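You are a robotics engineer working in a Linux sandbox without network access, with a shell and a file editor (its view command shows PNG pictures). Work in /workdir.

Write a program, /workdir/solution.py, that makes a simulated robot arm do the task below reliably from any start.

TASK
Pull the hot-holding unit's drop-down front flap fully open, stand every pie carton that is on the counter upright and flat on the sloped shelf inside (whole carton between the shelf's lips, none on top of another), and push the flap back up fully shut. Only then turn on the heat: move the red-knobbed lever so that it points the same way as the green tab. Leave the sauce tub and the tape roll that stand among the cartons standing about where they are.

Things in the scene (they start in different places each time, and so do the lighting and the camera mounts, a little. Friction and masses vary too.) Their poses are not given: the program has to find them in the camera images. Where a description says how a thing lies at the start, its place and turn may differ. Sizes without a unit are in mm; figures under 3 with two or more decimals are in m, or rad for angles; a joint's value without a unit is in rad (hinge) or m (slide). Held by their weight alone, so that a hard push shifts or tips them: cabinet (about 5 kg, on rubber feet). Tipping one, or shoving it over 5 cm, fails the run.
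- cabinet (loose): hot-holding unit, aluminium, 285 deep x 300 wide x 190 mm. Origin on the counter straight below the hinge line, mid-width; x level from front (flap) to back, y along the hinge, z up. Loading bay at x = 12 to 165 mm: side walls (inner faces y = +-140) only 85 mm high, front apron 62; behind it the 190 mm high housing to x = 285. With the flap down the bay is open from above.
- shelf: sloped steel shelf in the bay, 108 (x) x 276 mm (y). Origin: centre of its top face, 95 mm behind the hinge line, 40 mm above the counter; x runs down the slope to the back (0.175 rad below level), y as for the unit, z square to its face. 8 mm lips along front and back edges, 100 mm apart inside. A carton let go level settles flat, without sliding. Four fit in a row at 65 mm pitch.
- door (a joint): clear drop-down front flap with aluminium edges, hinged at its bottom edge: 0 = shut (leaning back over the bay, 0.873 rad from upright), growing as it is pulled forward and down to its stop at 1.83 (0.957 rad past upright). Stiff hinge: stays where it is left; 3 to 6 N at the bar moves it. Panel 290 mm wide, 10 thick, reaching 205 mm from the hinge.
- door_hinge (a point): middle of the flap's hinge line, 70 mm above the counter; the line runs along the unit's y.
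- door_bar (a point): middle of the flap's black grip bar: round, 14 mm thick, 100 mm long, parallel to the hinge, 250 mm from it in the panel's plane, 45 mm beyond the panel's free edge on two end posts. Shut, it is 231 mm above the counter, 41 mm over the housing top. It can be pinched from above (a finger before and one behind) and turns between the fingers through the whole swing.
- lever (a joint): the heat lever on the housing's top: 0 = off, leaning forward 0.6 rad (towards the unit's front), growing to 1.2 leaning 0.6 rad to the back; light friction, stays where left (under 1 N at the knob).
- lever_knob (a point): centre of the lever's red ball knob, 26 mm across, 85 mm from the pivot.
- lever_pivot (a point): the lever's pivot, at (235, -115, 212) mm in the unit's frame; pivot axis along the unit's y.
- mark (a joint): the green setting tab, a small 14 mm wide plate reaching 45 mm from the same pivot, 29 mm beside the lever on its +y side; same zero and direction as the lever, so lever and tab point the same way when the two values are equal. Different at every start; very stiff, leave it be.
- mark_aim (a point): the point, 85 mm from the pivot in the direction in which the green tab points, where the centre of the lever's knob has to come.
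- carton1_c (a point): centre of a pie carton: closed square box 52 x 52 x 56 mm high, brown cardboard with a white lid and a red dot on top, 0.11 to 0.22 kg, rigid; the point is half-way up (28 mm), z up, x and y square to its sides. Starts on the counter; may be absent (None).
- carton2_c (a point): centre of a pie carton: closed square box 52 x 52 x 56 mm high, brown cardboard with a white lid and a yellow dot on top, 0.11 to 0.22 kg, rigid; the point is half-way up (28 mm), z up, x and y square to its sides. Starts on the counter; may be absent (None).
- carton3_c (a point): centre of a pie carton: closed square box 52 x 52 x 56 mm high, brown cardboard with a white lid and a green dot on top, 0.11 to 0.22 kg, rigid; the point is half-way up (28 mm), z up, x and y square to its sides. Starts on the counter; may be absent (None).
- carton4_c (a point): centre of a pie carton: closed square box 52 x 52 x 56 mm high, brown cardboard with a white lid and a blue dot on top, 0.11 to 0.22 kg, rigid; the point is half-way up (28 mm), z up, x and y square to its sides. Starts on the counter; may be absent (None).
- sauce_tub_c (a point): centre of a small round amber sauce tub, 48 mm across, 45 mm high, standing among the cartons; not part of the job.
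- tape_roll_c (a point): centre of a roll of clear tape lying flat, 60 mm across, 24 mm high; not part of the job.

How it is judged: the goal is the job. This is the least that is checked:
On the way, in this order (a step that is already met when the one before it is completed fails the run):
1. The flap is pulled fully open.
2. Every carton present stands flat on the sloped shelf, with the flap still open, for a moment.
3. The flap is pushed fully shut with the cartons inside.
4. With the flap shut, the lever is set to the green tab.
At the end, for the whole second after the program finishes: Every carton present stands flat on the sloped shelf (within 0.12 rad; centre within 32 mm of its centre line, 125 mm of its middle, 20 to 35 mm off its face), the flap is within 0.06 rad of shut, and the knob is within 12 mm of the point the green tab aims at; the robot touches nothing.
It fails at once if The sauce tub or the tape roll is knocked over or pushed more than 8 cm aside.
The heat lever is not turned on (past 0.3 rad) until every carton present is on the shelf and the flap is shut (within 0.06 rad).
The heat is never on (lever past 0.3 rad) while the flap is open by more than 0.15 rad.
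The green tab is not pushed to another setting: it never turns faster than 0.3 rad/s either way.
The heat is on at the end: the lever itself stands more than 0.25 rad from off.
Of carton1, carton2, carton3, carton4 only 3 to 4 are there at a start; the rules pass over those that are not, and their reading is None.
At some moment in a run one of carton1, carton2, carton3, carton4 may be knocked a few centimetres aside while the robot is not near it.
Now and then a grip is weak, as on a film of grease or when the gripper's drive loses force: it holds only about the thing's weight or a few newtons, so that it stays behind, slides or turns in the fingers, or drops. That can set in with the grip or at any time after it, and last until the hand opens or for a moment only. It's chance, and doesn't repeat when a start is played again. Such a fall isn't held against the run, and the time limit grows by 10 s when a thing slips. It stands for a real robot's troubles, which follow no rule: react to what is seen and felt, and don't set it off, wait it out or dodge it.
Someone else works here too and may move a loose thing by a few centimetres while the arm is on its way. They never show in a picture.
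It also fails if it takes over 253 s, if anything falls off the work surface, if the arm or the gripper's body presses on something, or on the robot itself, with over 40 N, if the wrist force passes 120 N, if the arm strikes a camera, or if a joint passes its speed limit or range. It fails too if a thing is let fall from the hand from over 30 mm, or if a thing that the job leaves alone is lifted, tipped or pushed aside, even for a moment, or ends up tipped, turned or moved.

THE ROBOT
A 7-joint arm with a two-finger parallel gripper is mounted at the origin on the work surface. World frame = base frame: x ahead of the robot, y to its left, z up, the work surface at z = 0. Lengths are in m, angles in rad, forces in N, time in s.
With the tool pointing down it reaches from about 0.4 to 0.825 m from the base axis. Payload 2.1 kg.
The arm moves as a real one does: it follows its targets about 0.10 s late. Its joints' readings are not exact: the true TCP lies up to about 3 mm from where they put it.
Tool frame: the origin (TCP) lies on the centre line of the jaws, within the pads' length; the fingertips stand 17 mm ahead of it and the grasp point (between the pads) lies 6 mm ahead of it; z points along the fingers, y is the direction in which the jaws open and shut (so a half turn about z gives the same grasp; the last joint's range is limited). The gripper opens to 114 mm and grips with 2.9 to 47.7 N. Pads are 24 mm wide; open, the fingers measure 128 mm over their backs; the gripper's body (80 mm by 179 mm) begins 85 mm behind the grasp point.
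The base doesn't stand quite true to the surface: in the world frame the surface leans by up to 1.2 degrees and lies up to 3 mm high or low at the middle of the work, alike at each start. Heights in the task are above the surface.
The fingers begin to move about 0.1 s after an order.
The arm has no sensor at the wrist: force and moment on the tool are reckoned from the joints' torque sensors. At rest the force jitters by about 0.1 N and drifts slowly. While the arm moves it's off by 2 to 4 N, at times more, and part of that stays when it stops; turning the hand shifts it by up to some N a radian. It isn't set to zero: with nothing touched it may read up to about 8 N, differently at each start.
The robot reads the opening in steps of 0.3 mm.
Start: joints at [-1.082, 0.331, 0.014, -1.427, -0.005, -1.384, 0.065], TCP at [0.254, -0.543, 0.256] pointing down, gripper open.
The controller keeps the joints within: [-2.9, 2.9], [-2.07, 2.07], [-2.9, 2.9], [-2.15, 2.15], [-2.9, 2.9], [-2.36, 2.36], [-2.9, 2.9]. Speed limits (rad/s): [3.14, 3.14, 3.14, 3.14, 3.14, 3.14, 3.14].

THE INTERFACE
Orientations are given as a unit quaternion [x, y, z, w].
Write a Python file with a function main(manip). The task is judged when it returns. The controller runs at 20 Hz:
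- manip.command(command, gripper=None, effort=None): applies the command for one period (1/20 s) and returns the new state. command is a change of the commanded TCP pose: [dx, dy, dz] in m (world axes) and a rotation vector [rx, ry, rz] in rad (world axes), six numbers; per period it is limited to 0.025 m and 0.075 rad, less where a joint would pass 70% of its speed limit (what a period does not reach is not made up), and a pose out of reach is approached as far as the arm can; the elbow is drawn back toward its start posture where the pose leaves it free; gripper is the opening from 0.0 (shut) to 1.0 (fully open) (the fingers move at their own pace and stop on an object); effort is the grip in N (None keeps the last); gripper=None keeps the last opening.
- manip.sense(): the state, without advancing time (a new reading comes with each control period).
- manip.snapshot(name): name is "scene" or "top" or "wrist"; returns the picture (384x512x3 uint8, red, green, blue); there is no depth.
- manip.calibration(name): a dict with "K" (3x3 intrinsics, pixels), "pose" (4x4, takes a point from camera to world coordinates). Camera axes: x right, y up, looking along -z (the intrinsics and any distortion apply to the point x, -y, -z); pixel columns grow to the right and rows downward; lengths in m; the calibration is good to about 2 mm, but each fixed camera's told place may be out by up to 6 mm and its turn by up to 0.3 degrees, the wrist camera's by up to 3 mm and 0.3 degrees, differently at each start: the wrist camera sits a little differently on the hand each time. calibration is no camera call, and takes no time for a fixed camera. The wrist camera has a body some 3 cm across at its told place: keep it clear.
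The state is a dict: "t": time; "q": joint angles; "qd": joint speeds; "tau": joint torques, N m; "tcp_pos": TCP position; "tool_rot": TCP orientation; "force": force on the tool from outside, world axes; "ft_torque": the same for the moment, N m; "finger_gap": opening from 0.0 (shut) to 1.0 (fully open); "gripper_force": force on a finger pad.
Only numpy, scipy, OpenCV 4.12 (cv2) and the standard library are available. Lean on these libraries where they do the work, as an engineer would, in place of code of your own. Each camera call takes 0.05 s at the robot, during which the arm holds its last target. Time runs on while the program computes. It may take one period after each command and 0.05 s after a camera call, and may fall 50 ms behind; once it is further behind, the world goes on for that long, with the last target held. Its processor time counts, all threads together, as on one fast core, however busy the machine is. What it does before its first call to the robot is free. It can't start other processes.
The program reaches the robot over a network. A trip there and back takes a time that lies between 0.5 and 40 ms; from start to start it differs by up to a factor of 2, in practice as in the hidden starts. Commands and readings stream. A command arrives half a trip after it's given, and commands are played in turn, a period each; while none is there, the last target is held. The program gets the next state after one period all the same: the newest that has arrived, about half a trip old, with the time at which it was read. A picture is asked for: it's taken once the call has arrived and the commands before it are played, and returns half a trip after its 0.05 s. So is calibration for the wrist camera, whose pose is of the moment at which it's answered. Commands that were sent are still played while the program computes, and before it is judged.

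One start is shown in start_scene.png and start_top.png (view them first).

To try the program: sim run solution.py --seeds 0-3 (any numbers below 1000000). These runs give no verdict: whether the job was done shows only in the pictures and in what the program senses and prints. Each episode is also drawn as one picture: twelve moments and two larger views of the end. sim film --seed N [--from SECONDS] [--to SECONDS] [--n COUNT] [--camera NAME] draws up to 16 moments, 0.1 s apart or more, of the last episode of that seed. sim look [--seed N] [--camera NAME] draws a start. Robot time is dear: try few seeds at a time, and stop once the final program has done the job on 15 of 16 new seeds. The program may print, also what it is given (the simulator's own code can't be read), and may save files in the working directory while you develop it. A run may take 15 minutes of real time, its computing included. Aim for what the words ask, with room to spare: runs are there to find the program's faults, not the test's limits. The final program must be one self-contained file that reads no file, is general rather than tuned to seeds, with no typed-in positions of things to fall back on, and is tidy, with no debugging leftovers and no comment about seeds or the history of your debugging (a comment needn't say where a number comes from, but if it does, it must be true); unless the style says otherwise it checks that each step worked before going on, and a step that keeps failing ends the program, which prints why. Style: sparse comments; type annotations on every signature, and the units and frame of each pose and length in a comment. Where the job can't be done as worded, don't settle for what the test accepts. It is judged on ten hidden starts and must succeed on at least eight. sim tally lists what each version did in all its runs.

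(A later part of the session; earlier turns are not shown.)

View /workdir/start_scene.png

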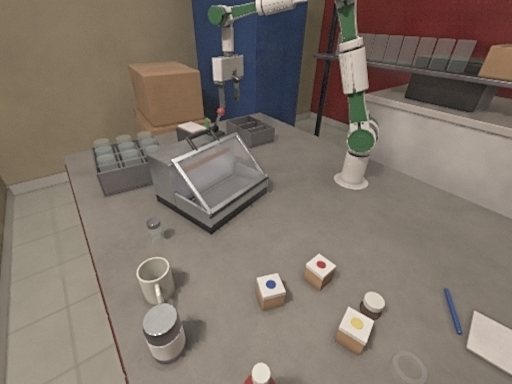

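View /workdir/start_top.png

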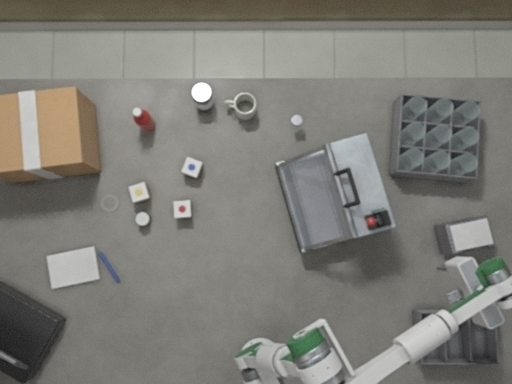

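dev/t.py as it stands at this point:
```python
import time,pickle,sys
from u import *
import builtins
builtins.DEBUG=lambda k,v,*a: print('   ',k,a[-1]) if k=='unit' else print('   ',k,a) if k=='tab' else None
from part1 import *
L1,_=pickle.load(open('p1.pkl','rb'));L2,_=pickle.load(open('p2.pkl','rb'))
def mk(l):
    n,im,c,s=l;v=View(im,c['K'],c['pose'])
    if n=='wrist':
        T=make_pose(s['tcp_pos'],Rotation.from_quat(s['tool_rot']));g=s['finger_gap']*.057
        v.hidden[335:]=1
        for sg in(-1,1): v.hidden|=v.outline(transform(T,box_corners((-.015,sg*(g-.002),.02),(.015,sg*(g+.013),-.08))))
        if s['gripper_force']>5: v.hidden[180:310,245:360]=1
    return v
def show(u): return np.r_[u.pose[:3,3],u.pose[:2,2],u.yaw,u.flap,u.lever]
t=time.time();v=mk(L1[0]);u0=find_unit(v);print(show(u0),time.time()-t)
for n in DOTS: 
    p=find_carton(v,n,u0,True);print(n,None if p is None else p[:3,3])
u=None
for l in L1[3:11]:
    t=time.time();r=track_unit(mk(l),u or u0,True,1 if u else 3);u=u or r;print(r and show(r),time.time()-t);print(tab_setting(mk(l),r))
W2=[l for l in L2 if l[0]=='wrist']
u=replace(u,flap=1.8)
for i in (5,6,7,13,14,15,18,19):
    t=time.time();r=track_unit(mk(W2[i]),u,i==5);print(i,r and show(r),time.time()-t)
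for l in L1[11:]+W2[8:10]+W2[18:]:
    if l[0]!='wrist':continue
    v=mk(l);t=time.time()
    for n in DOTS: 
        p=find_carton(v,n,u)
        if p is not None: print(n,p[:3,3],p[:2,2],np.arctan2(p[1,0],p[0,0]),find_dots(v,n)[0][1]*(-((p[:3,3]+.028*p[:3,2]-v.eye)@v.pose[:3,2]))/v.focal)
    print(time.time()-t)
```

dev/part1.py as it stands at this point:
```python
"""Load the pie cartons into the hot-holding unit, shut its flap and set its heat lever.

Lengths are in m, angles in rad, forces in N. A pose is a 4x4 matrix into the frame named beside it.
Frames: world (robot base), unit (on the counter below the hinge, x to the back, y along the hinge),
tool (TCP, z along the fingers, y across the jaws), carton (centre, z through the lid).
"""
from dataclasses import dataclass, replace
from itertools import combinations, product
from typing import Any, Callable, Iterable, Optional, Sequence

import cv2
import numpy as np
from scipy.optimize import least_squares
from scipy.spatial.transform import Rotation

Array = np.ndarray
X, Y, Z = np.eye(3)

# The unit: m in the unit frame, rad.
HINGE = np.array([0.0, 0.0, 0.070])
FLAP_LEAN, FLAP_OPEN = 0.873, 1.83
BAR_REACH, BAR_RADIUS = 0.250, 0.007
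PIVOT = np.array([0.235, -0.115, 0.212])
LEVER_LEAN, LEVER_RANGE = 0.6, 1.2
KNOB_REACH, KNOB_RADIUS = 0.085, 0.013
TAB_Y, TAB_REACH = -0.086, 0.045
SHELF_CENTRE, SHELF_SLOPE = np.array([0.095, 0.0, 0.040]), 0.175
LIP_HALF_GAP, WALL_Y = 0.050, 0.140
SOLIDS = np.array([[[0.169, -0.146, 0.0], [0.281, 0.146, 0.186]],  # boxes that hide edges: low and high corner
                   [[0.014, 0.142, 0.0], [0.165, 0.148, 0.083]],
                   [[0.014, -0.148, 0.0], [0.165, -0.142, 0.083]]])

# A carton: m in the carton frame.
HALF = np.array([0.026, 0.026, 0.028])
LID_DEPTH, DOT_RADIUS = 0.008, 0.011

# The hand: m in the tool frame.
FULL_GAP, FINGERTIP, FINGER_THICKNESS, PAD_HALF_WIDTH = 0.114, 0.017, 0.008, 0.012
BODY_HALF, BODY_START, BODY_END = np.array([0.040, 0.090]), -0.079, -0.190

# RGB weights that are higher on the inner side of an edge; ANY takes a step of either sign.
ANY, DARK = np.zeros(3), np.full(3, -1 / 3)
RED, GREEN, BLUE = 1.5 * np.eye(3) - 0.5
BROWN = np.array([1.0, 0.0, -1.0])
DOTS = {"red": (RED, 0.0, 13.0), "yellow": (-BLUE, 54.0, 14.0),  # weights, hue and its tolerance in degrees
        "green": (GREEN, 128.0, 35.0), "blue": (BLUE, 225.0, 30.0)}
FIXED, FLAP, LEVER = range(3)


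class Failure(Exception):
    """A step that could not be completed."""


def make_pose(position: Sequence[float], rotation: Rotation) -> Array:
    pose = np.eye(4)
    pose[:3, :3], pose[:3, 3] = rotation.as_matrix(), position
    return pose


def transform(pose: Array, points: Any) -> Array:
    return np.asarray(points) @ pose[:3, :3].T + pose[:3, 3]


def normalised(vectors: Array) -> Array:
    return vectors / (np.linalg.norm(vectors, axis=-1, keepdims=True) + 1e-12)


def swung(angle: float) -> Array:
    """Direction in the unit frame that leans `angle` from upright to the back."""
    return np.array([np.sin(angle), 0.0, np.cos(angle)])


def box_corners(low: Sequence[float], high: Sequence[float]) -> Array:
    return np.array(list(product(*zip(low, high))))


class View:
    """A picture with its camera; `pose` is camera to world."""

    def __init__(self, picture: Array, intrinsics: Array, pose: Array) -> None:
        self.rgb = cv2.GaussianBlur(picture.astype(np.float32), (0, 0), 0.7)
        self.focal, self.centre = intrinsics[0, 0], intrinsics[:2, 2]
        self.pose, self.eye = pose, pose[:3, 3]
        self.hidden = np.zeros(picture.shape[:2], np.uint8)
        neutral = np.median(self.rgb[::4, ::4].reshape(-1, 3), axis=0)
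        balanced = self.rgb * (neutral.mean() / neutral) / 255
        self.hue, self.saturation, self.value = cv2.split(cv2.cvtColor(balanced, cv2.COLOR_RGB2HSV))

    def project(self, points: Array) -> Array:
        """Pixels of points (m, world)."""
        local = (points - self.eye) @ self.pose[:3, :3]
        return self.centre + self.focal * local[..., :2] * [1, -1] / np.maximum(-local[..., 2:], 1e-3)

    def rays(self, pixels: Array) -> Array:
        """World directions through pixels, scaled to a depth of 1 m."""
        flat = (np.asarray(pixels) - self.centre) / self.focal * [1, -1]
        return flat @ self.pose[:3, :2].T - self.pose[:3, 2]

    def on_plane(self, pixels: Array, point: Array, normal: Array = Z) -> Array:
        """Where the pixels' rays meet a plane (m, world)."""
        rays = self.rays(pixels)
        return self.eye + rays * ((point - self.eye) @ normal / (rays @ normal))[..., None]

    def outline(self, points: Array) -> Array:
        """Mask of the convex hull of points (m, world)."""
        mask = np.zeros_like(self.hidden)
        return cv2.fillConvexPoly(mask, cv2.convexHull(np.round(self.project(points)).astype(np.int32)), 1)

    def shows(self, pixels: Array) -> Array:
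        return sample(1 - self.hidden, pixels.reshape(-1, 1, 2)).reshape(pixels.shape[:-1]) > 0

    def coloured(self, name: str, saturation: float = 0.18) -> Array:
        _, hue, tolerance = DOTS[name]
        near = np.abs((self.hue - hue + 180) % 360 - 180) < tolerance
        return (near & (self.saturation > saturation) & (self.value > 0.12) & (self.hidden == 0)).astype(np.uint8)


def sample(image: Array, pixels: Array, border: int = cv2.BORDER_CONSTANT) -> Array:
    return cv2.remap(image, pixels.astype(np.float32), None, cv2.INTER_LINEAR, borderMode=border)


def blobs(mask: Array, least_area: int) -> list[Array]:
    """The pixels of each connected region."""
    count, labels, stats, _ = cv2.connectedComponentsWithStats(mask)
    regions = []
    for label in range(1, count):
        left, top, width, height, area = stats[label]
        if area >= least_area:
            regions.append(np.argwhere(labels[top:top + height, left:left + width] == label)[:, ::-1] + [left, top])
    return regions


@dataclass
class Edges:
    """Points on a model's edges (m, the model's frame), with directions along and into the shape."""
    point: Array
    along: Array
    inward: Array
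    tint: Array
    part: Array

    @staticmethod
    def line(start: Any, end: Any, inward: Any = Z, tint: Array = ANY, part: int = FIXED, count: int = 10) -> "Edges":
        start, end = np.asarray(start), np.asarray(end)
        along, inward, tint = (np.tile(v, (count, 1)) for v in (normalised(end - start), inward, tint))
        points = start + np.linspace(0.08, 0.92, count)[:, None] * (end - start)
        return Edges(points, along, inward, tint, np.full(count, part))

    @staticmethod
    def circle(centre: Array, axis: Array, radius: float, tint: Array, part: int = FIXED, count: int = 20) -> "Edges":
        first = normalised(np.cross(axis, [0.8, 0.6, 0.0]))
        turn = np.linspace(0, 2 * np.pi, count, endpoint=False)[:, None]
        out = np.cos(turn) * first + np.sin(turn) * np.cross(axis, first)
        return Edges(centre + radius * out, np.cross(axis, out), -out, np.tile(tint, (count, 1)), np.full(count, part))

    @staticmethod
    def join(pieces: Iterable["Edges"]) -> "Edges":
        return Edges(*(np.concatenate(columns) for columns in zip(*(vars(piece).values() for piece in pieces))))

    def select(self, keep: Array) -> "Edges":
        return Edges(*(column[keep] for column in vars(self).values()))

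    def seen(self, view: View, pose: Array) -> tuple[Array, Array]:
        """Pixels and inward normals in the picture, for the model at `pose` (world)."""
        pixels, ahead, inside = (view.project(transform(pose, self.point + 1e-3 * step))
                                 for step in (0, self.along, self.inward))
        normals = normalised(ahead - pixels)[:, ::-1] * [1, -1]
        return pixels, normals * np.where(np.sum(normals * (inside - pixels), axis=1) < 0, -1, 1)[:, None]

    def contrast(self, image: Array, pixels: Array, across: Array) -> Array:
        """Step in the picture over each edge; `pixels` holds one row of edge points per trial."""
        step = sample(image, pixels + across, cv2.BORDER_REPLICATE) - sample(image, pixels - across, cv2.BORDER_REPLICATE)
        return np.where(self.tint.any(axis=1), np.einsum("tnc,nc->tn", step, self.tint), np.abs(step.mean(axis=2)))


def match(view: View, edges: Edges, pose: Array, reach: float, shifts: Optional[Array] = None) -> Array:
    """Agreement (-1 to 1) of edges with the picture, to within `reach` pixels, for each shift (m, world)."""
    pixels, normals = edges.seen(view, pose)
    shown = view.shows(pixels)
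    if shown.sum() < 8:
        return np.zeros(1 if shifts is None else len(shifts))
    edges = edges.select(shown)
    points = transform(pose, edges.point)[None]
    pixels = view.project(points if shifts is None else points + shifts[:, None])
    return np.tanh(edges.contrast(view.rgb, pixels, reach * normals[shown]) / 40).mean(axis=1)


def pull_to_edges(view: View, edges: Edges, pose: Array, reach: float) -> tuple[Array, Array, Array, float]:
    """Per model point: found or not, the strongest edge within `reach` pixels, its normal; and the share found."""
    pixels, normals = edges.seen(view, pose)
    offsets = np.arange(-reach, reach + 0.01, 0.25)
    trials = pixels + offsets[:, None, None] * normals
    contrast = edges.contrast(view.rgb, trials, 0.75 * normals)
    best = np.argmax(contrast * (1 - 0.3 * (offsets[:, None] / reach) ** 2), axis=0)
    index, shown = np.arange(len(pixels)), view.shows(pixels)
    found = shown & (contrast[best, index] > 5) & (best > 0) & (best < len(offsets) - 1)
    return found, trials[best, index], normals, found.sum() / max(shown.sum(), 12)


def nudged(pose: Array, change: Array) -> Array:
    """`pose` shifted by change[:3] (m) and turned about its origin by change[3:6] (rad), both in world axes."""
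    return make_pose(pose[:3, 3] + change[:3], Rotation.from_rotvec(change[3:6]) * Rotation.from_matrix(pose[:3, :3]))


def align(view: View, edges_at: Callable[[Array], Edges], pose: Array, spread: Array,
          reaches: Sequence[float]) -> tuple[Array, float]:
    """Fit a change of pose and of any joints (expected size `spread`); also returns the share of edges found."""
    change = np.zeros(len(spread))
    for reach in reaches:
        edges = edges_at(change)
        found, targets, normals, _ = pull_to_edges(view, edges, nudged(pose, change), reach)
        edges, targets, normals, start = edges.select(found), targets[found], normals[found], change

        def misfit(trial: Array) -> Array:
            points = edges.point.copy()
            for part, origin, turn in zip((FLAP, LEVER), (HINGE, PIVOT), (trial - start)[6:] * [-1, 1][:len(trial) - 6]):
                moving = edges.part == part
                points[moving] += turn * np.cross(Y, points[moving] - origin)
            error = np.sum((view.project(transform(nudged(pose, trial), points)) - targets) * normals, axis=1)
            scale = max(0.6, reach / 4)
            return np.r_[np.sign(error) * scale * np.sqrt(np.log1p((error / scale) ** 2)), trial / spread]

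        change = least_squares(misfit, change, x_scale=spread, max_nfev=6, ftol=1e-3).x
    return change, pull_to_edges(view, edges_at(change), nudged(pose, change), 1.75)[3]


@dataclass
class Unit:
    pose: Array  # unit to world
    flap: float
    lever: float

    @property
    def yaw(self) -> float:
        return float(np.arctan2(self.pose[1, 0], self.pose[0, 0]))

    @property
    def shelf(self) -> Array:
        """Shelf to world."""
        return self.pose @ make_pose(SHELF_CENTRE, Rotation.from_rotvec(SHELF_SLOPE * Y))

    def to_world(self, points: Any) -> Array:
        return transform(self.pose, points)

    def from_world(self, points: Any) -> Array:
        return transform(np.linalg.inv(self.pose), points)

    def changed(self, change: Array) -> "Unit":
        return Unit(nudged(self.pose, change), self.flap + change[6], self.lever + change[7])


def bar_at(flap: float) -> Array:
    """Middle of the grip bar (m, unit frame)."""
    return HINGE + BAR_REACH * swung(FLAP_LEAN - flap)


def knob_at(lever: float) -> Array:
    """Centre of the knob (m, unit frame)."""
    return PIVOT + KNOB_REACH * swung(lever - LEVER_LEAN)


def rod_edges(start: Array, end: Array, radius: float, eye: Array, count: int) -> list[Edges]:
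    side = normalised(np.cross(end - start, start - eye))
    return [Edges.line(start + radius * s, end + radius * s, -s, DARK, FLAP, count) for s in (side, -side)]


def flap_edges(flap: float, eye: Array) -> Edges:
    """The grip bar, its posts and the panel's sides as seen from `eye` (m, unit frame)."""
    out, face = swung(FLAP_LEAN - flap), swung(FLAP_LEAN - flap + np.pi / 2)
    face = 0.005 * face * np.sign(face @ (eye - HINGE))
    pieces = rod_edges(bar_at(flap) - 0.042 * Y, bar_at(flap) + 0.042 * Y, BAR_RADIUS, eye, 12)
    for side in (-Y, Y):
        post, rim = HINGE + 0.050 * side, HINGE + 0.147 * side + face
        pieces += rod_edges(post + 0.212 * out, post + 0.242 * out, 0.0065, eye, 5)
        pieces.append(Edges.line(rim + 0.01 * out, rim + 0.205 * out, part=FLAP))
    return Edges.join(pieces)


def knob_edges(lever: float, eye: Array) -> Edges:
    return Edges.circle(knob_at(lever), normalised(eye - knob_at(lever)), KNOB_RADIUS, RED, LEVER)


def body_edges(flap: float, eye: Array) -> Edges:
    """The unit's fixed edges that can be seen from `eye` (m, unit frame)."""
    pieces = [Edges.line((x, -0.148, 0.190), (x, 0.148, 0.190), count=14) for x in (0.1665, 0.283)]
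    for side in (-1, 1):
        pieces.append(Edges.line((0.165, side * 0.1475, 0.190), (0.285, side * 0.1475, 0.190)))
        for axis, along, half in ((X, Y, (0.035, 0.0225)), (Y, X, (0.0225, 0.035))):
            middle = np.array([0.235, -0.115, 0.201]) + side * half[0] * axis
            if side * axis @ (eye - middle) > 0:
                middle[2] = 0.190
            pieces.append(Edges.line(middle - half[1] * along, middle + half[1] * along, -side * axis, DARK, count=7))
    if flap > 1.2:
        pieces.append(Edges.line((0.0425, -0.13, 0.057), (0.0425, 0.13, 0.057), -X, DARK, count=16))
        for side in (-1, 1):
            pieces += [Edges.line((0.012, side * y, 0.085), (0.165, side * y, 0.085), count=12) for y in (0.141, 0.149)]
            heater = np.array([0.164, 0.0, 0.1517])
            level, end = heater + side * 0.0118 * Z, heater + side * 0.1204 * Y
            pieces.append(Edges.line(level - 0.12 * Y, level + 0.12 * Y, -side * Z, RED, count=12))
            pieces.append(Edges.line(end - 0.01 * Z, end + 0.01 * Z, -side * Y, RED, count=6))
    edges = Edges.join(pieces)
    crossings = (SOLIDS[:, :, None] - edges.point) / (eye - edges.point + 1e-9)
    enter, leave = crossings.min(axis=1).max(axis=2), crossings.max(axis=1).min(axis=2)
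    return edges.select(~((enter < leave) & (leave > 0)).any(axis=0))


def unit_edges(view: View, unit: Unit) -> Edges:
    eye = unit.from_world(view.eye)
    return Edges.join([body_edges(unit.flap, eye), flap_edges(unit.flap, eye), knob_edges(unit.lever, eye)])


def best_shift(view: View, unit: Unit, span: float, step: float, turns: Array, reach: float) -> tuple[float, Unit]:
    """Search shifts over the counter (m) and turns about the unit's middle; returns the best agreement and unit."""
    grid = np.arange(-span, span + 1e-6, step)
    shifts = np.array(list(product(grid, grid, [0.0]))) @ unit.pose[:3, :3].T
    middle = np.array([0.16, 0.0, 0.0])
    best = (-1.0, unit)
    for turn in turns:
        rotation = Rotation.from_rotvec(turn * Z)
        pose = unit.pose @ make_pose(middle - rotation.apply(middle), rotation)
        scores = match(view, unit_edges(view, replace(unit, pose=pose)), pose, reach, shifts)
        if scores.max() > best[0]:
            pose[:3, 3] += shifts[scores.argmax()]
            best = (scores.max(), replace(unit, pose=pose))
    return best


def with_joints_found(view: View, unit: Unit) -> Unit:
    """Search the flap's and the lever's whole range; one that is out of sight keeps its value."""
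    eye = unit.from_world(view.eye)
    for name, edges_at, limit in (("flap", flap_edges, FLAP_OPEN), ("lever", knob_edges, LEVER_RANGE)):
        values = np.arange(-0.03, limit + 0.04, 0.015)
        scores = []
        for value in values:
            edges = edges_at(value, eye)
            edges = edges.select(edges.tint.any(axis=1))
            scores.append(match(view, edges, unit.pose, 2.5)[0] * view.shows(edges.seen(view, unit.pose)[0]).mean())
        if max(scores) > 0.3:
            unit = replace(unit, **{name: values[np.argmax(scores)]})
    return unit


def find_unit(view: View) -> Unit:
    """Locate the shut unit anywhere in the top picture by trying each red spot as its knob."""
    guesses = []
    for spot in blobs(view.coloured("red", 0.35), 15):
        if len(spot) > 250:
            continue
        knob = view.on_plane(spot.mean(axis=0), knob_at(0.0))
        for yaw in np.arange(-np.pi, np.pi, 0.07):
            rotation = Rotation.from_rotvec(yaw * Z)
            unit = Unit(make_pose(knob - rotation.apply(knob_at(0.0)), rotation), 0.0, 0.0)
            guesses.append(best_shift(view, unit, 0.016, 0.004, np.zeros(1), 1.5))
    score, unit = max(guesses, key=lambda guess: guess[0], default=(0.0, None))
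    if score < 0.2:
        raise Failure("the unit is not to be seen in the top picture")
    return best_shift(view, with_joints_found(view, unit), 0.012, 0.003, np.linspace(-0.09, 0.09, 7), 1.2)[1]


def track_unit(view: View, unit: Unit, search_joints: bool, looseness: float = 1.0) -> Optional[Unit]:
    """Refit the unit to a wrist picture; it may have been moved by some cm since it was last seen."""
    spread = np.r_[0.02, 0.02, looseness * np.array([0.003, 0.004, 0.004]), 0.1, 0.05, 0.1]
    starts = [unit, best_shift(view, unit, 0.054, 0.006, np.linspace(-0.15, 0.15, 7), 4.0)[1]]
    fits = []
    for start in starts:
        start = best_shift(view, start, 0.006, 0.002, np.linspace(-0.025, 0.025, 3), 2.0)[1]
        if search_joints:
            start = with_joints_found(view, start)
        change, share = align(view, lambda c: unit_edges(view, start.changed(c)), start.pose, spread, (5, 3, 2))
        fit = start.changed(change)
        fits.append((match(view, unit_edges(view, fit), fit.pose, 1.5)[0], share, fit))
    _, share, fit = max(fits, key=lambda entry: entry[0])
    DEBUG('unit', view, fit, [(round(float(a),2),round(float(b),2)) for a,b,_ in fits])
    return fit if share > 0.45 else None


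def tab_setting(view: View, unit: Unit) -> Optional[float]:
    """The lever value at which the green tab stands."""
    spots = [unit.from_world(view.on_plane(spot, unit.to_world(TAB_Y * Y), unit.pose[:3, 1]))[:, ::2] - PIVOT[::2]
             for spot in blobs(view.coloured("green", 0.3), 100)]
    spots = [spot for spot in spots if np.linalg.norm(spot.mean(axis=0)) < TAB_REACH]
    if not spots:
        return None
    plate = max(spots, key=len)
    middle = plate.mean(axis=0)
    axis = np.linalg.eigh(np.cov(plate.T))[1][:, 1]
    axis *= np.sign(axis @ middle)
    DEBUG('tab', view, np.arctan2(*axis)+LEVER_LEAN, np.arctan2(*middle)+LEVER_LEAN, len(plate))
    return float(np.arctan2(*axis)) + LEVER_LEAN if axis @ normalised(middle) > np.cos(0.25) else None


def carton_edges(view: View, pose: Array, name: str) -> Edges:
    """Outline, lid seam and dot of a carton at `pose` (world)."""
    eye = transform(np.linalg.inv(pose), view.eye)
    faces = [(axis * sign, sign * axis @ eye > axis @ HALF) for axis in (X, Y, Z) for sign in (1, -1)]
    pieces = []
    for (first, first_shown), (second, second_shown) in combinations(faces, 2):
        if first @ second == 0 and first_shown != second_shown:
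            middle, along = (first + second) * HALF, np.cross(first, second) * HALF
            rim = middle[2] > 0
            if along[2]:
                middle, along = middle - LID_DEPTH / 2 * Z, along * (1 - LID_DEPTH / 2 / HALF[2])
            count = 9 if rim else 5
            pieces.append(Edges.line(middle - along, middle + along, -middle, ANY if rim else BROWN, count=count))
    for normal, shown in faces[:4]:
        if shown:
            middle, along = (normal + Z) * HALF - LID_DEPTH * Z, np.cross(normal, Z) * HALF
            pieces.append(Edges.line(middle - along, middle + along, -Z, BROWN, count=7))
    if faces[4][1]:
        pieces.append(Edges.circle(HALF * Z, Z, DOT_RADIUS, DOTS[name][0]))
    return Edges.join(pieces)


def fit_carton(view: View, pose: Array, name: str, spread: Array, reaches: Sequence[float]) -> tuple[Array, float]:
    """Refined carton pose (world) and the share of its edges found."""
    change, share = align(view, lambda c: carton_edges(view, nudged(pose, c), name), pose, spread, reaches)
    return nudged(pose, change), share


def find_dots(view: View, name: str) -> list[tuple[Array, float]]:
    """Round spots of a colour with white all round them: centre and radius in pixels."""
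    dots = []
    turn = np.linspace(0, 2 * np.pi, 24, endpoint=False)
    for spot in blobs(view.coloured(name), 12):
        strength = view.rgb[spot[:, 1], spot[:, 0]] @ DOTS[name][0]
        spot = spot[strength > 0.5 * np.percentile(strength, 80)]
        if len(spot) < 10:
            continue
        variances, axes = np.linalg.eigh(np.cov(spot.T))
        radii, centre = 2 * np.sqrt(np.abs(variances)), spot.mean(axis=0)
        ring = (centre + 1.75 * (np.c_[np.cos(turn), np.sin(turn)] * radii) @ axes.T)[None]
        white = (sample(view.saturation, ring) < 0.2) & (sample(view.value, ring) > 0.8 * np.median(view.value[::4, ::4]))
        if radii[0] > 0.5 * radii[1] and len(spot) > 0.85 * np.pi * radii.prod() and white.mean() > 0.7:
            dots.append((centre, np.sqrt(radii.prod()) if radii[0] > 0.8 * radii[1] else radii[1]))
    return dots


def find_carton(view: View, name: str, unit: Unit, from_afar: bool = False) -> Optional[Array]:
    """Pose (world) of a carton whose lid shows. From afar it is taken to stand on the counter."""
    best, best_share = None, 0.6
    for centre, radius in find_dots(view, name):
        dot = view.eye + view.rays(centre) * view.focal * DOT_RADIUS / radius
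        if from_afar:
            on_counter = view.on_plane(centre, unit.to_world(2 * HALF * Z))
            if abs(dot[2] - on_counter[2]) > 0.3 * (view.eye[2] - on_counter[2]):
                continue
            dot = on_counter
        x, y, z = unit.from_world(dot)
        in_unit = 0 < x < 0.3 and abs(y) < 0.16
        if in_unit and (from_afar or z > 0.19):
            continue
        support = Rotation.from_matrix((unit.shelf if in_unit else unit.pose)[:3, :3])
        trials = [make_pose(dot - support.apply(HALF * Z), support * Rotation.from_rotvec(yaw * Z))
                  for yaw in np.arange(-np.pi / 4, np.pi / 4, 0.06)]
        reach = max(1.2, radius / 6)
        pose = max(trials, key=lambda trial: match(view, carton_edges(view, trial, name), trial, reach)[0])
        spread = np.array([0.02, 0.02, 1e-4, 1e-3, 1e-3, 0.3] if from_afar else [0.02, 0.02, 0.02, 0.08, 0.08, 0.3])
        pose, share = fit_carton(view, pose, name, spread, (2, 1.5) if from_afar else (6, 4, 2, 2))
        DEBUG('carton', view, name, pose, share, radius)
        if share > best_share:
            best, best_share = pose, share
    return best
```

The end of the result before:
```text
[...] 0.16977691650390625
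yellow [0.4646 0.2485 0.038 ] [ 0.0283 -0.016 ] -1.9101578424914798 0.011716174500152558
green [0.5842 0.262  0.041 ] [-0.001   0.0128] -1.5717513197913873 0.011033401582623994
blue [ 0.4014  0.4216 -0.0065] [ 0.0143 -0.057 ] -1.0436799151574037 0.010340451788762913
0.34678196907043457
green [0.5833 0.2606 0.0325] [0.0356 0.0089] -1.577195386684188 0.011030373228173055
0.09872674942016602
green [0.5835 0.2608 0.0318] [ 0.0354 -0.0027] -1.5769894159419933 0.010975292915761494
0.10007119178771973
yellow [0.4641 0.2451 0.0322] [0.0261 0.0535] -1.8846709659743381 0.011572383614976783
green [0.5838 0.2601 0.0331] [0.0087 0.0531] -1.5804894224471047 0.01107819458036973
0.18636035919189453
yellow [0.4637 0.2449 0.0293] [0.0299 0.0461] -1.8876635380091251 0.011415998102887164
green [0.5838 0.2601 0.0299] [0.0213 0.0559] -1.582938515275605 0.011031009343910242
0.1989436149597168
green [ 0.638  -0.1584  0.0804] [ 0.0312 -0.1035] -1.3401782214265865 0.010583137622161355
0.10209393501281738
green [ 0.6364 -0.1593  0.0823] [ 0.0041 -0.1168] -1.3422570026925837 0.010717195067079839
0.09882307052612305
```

```bash
cd /workdir/dev; cat > t2.py <<'E'
exec(open('t.py').read().split("t=time.time();v=mk")[0])
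import part1
v=mk(L1[0]);u0=find_unit(v)
builtins.DEBUG=lambda k,v,*a: print(k,a[0],a[2:]) if k=='carton' else None
for n in DOTS: print(n,find_dots(v,n),[len(b) for b in blobs(v.coloured(n),12)]);find_carton(v,n,u0,True)
W2=[l for l in L2 if l[0]=='wrist']
ims=[]
for l,n in [(W2[8],'green'),(W2[9],'green'),(W2[9],'yellow'),(W2[18],'green'),(W2[19],'green'),(L1[-4],'blue')]:
    v=mk(l);p=find_carton(v,n,u0)
    if p is None: continue
    c=v.project(p[:3,3]).astype(int);c=np.clip(c,70,[440,310])-70
    im=cv2.resize(l[1][c[1]:c[1]+140,c[0]:c[0]+140],None,fx=5,fy=5,interpolation=cv2.INTER_CUBIC)
    for q in carton_edges(v,p,n).seen(v,p)[0]: cv2.circle(im,tuple(np.round((q-c)*5+2).astype(int)),2,(255,0,255),-1)
    ims.append(im)
while len(ims)<6: ims.append(ims[0]*0)
save('a.png',np.vstack([np.hstack(ims[:3]),np.hstack(ims[3:6])]))
E
OMP_NUM_THREADS=1 python3 t2.py
```

View /workdir/dev/a.png

```text
red [(array([153.1779, 118.1107]), np.float64(10.3456153442397))] [336, 117]
yellow [(array([182.4 , 218.96]), np.float64(2.857142733134912))] [25]
carton yellow (np.float64(0.5277777777777778), np.float64(2.857142733134912))
green [(array([178.6316, 181.2105]), np.float64(2.5248568386319854))] [19, 555, 668, 46]
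blue [(array([132.2439, 233.    ]), np.float64(3.643828857516673))] [41, 186]
carton blue (np.float64(0.5972222222222222), np.float64(3.643828857516673))
carton green (np.float64(0.7361111111111112), np.float64(14.117136908523653))
carton green (np.float64(0.75), np.float64(20.858429592829488))
carton yellow (np.float64(0.9305555555555556), np.float64(21.07945398538804))
carton green (np.float64(0.7916666666666666), np.float64(13.361701618263243))
carton green (np.float64(0.9305555555555556), np.float64(8.461714503634868))
carton blue (np.float64(0.5972222222222222), np.float64(6.502412931781898))
```

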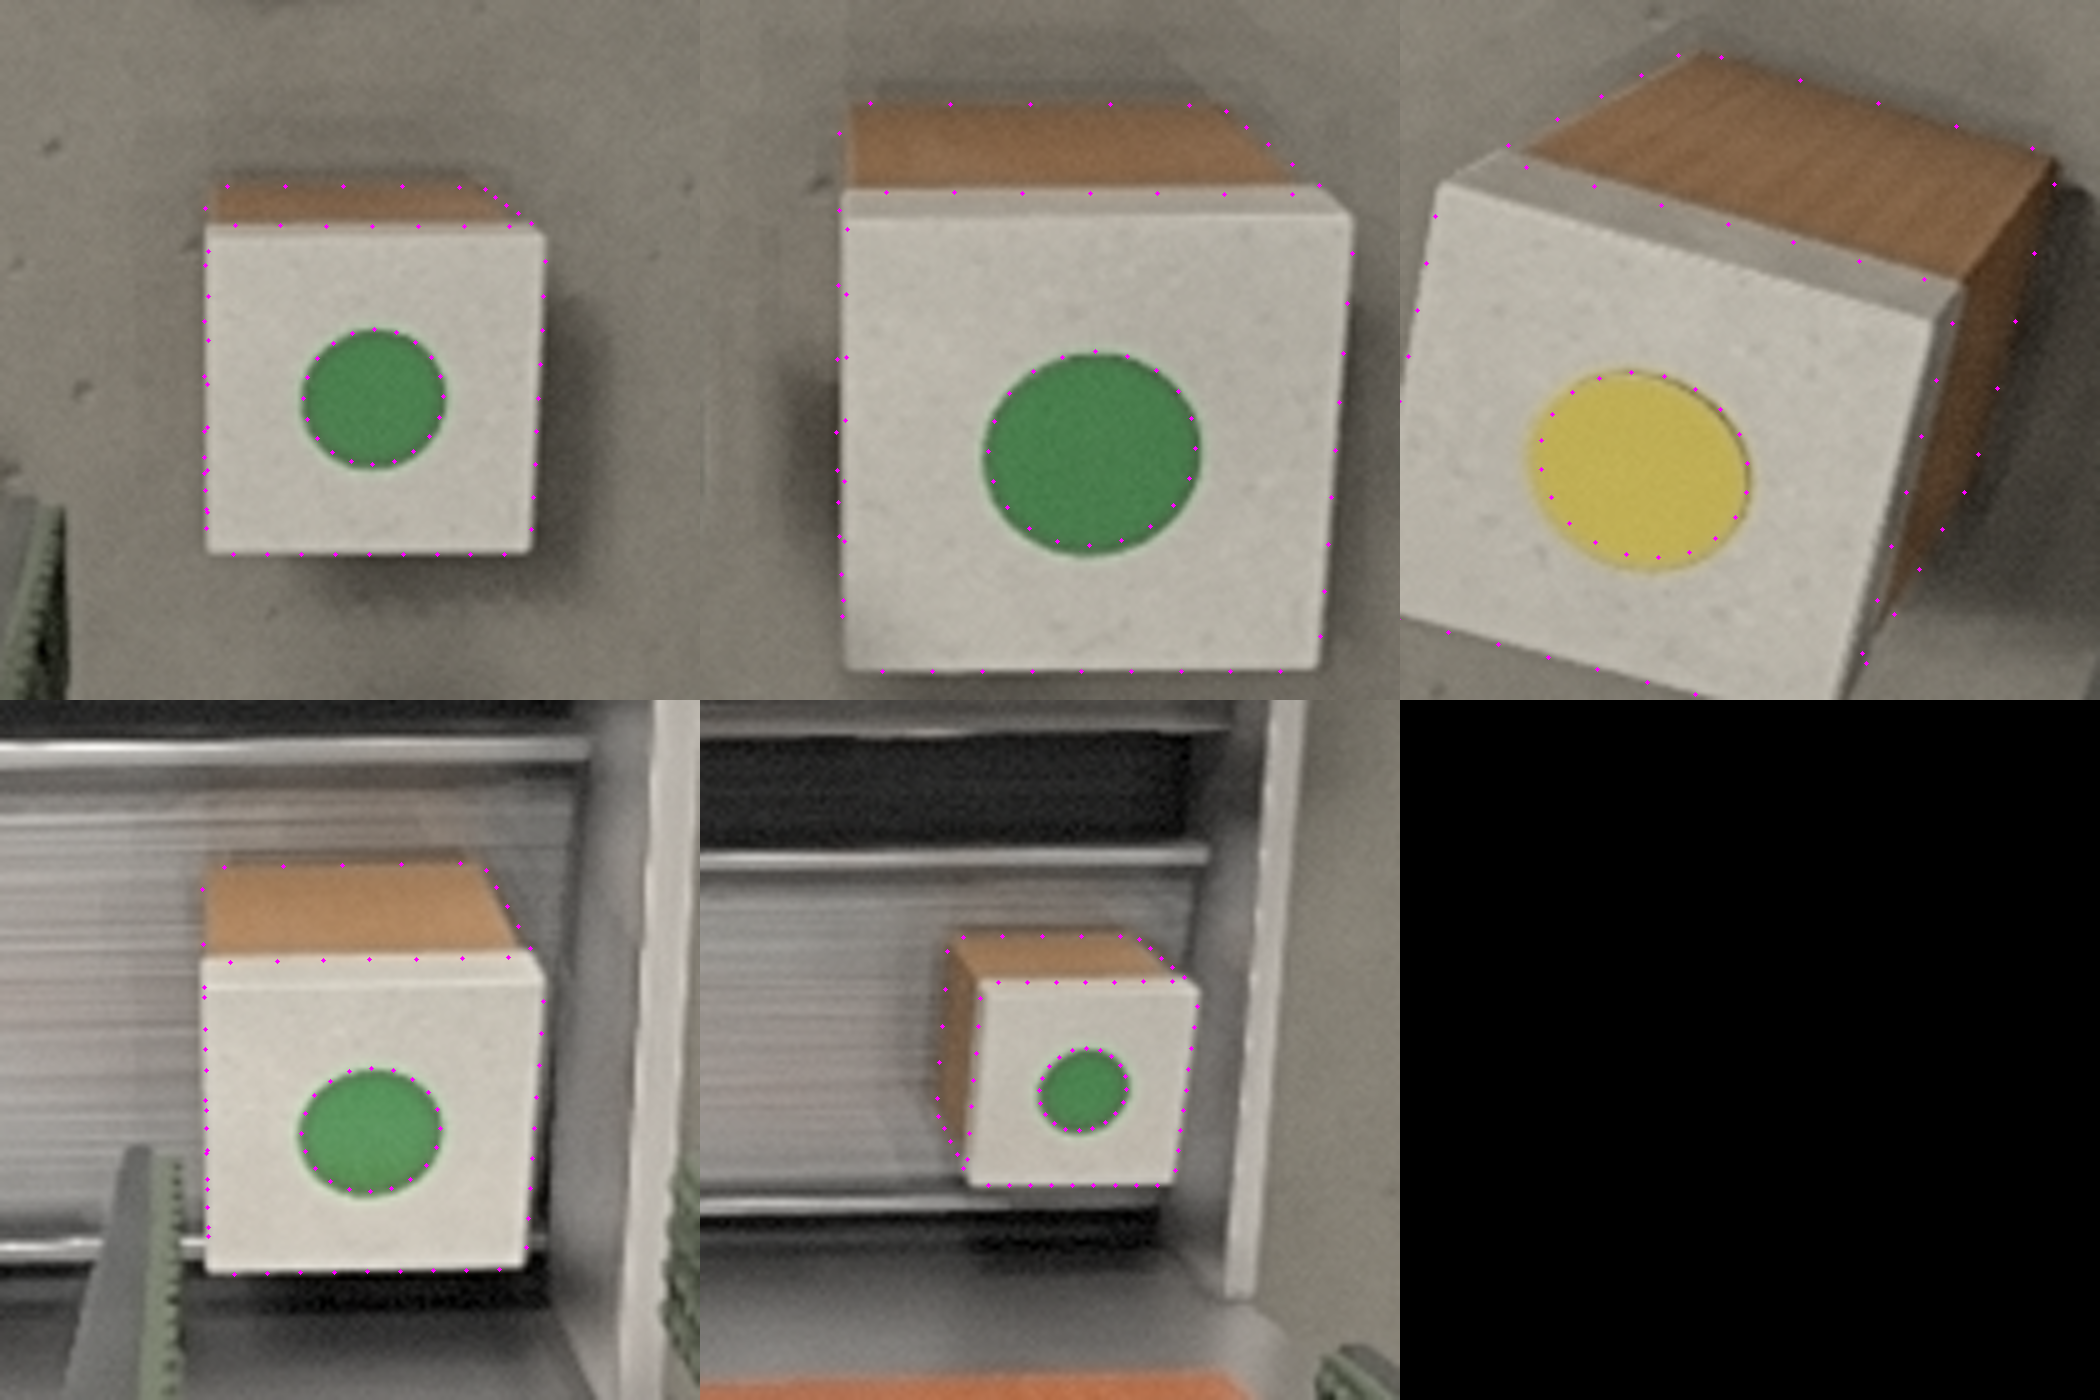

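```bash
cd /workdir/dev; python3 - <<'E'
s=open('part1.py').read()
a=s.index('def carton_edges');b=s.index('def fit_carton')
s=s[:a]+'''def carton_edges(view: View, pose: Array, name: str) -> Edges:
    """Outline, lid seam and dot of a carton at `pose` (world)."""
    eye = transform(np.linalg.inv(pose), view.eye)
    sliver = 4 * (eye @ eye) / view.focal / (2 * HALF[2])  # an eye nearer a face's plane sees under 4 pixels of it
    faces = [(axis * sign, sign * axis @ eye - axis @ HALF > sliver) for axis in (X, Y, Z) for sign in (1, -1)]
    pieces = []
    for (first, first_shown), (second, second_shown) in combinations(faces, 2):
        if first @ second != 0 or first_shown == second_shown:
            continue
        corner, along = first + second, np.cross(first, second)
        if corner[2] > 0:
            pieces.append(Edges.line((corner - along) * HALF, (corner + along) * HALF, -corner, count=10))
        else:
            ends = [np.minimum((corner + s * along) * BROWN_HALF, HALF - LID_DEPTH * Z) for s in (-1, 1)]
            pieces.append(Edges.line(*ends, -corner, BROWN, count=5))
    for normal, shown in faces[:4]:
        if shown:
            middle, along = (normal + Z) * HALF - LID_DEPTH * Z, np.cross(normal, Z) * HALF
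            pieces.append(Edges.line(middle - along, middle + along, -Z, BROWN, count=7))
    if faces[4][1]:
        pieces.append(Edges.circle(DOT_HEIGHT * Z, Z, DOT_RADIUS, DOTS[name][0]))
    return Edges.join(pieces)


'''+s[b:]
s=s.replace("LID_DEPTH, DOT_RADIUS = 0.008, 0.011","BROWN_HALF = np.array([0.0252, 0.0252, 0.028])\nLID_DEPTH, DOT_RADIUS, DOT_HEIGHT = 0.010, 0.0112, 0.029")
open('part1.py','w').write(s)
E
cat > t2.py <<'E'
exec(open('t.py').read().split("t=time.time();v=mk")[0])
import part1
v=mk(L1[0]);u0=find_unit(v)
W2=[l for l in L2 if l[0]=='wrist']
obs=[]
for l in L1[11:]+W2[3:5]+W2[8:11]+W2[18:]:
    if l[0]!='wrist':continue
    v=mk(l)
    for n in ('green','yellow'):
        p=find_carton(v,n,u0)
        if p is not None and np.linalg.norm(p[:3,3]-v.eye)<.33:
            p,_=fit_carton(v,p,n,np.array([.02,.02,.02,.08,.08,.3]),(3,2))
            e=carton_edges(v,p,n);f,t,N,sh=pull_to_edges(v,e,p,3);obs.append((v,n,p,f,t,N));print(n,p[:3,3],p[:2,2],sh)
def res(x):
    part1.BROWN_HALF=np.array([x[0],x[0],.028]);part1.LID_DEPTH,part1.DOT_RADIUS,part1.DOT_HEIGHT=x[1:4];r=[]
    for i,(v,n,p,f,t,N) in enumerate(obs):
        e=carton_edges(v,p,n);q=nudged(p,x[4+6*i:10+6*i]);r.append(((v.project(transform(q,e.point))-t)*N).sum(1)[f])
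    return np.concatenate(r)
r=least_squares(res,np.r_[.0252,.01,.0112,.029,np.zeros(6*len(obs))],loss='cauchy',f_scale=.5,x_scale=.01,max_nfev=15);print(r.x[:4]*1e3,np.median(abs(r.fun)))
for i,o in enumerate(obs): q=nudged(o[2],r.x[4+6*i:10+6*i]);print(o[1],q[:3,3],q[:2,2])
E
OMP_NUM_THREADS=1 python3 t2.py
```

```text
green [0.5838 0.2603 0.0326] [0.0186 0.0196] 0.9722222222222222
green [0.5839 0.2604 0.0318] [0.0185 0.0143] 0.9583333333333334
green [0.584  0.2605 0.0331] [-0.0038  0.0346] 0.9444444444444444
yellow [0.4647 0.2457 0.0327] [0.0115 0.0378] 0.9324324324324325
green [0.584  0.2607 0.0304] [0.0017 0.039 ] 0.9861111111111112
yellow [0.4647 0.2458 0.0303] [0.0177 0.0362] 0.9459459459459459
yellow [0.4647 0.2458 0.0304] [0.0175 0.0368] 0.9315068493150684
green [ 0.6375 -0.1575  0.0818] [ 0.0328 -0.1182] 1.0
[25.0726  9.3031 11.1891 29.7043] 0.1463168611757012
green [0.584  0.2603 0.0331] [0.0213 0.0216]
green [0.5842 0.2603 0.0321] [0.0224 0.0164]
green [0.5839 0.2606 0.0332] [-0.0014  0.0357]
yellow [0.465  0.246  0.0334] [0.0148 0.0423]
green [0.5839 0.261  0.0307] [0.0017 0.0425]
yellow [0.4651 0.2463 0.0308] [0.0233 0.0416]
yellow [0.4651 0.2462 0.0309] [0.0232 0.0424]
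green [ 0.6374 -0.1571  0.0825] [ 0.0291 -0.1132]
```

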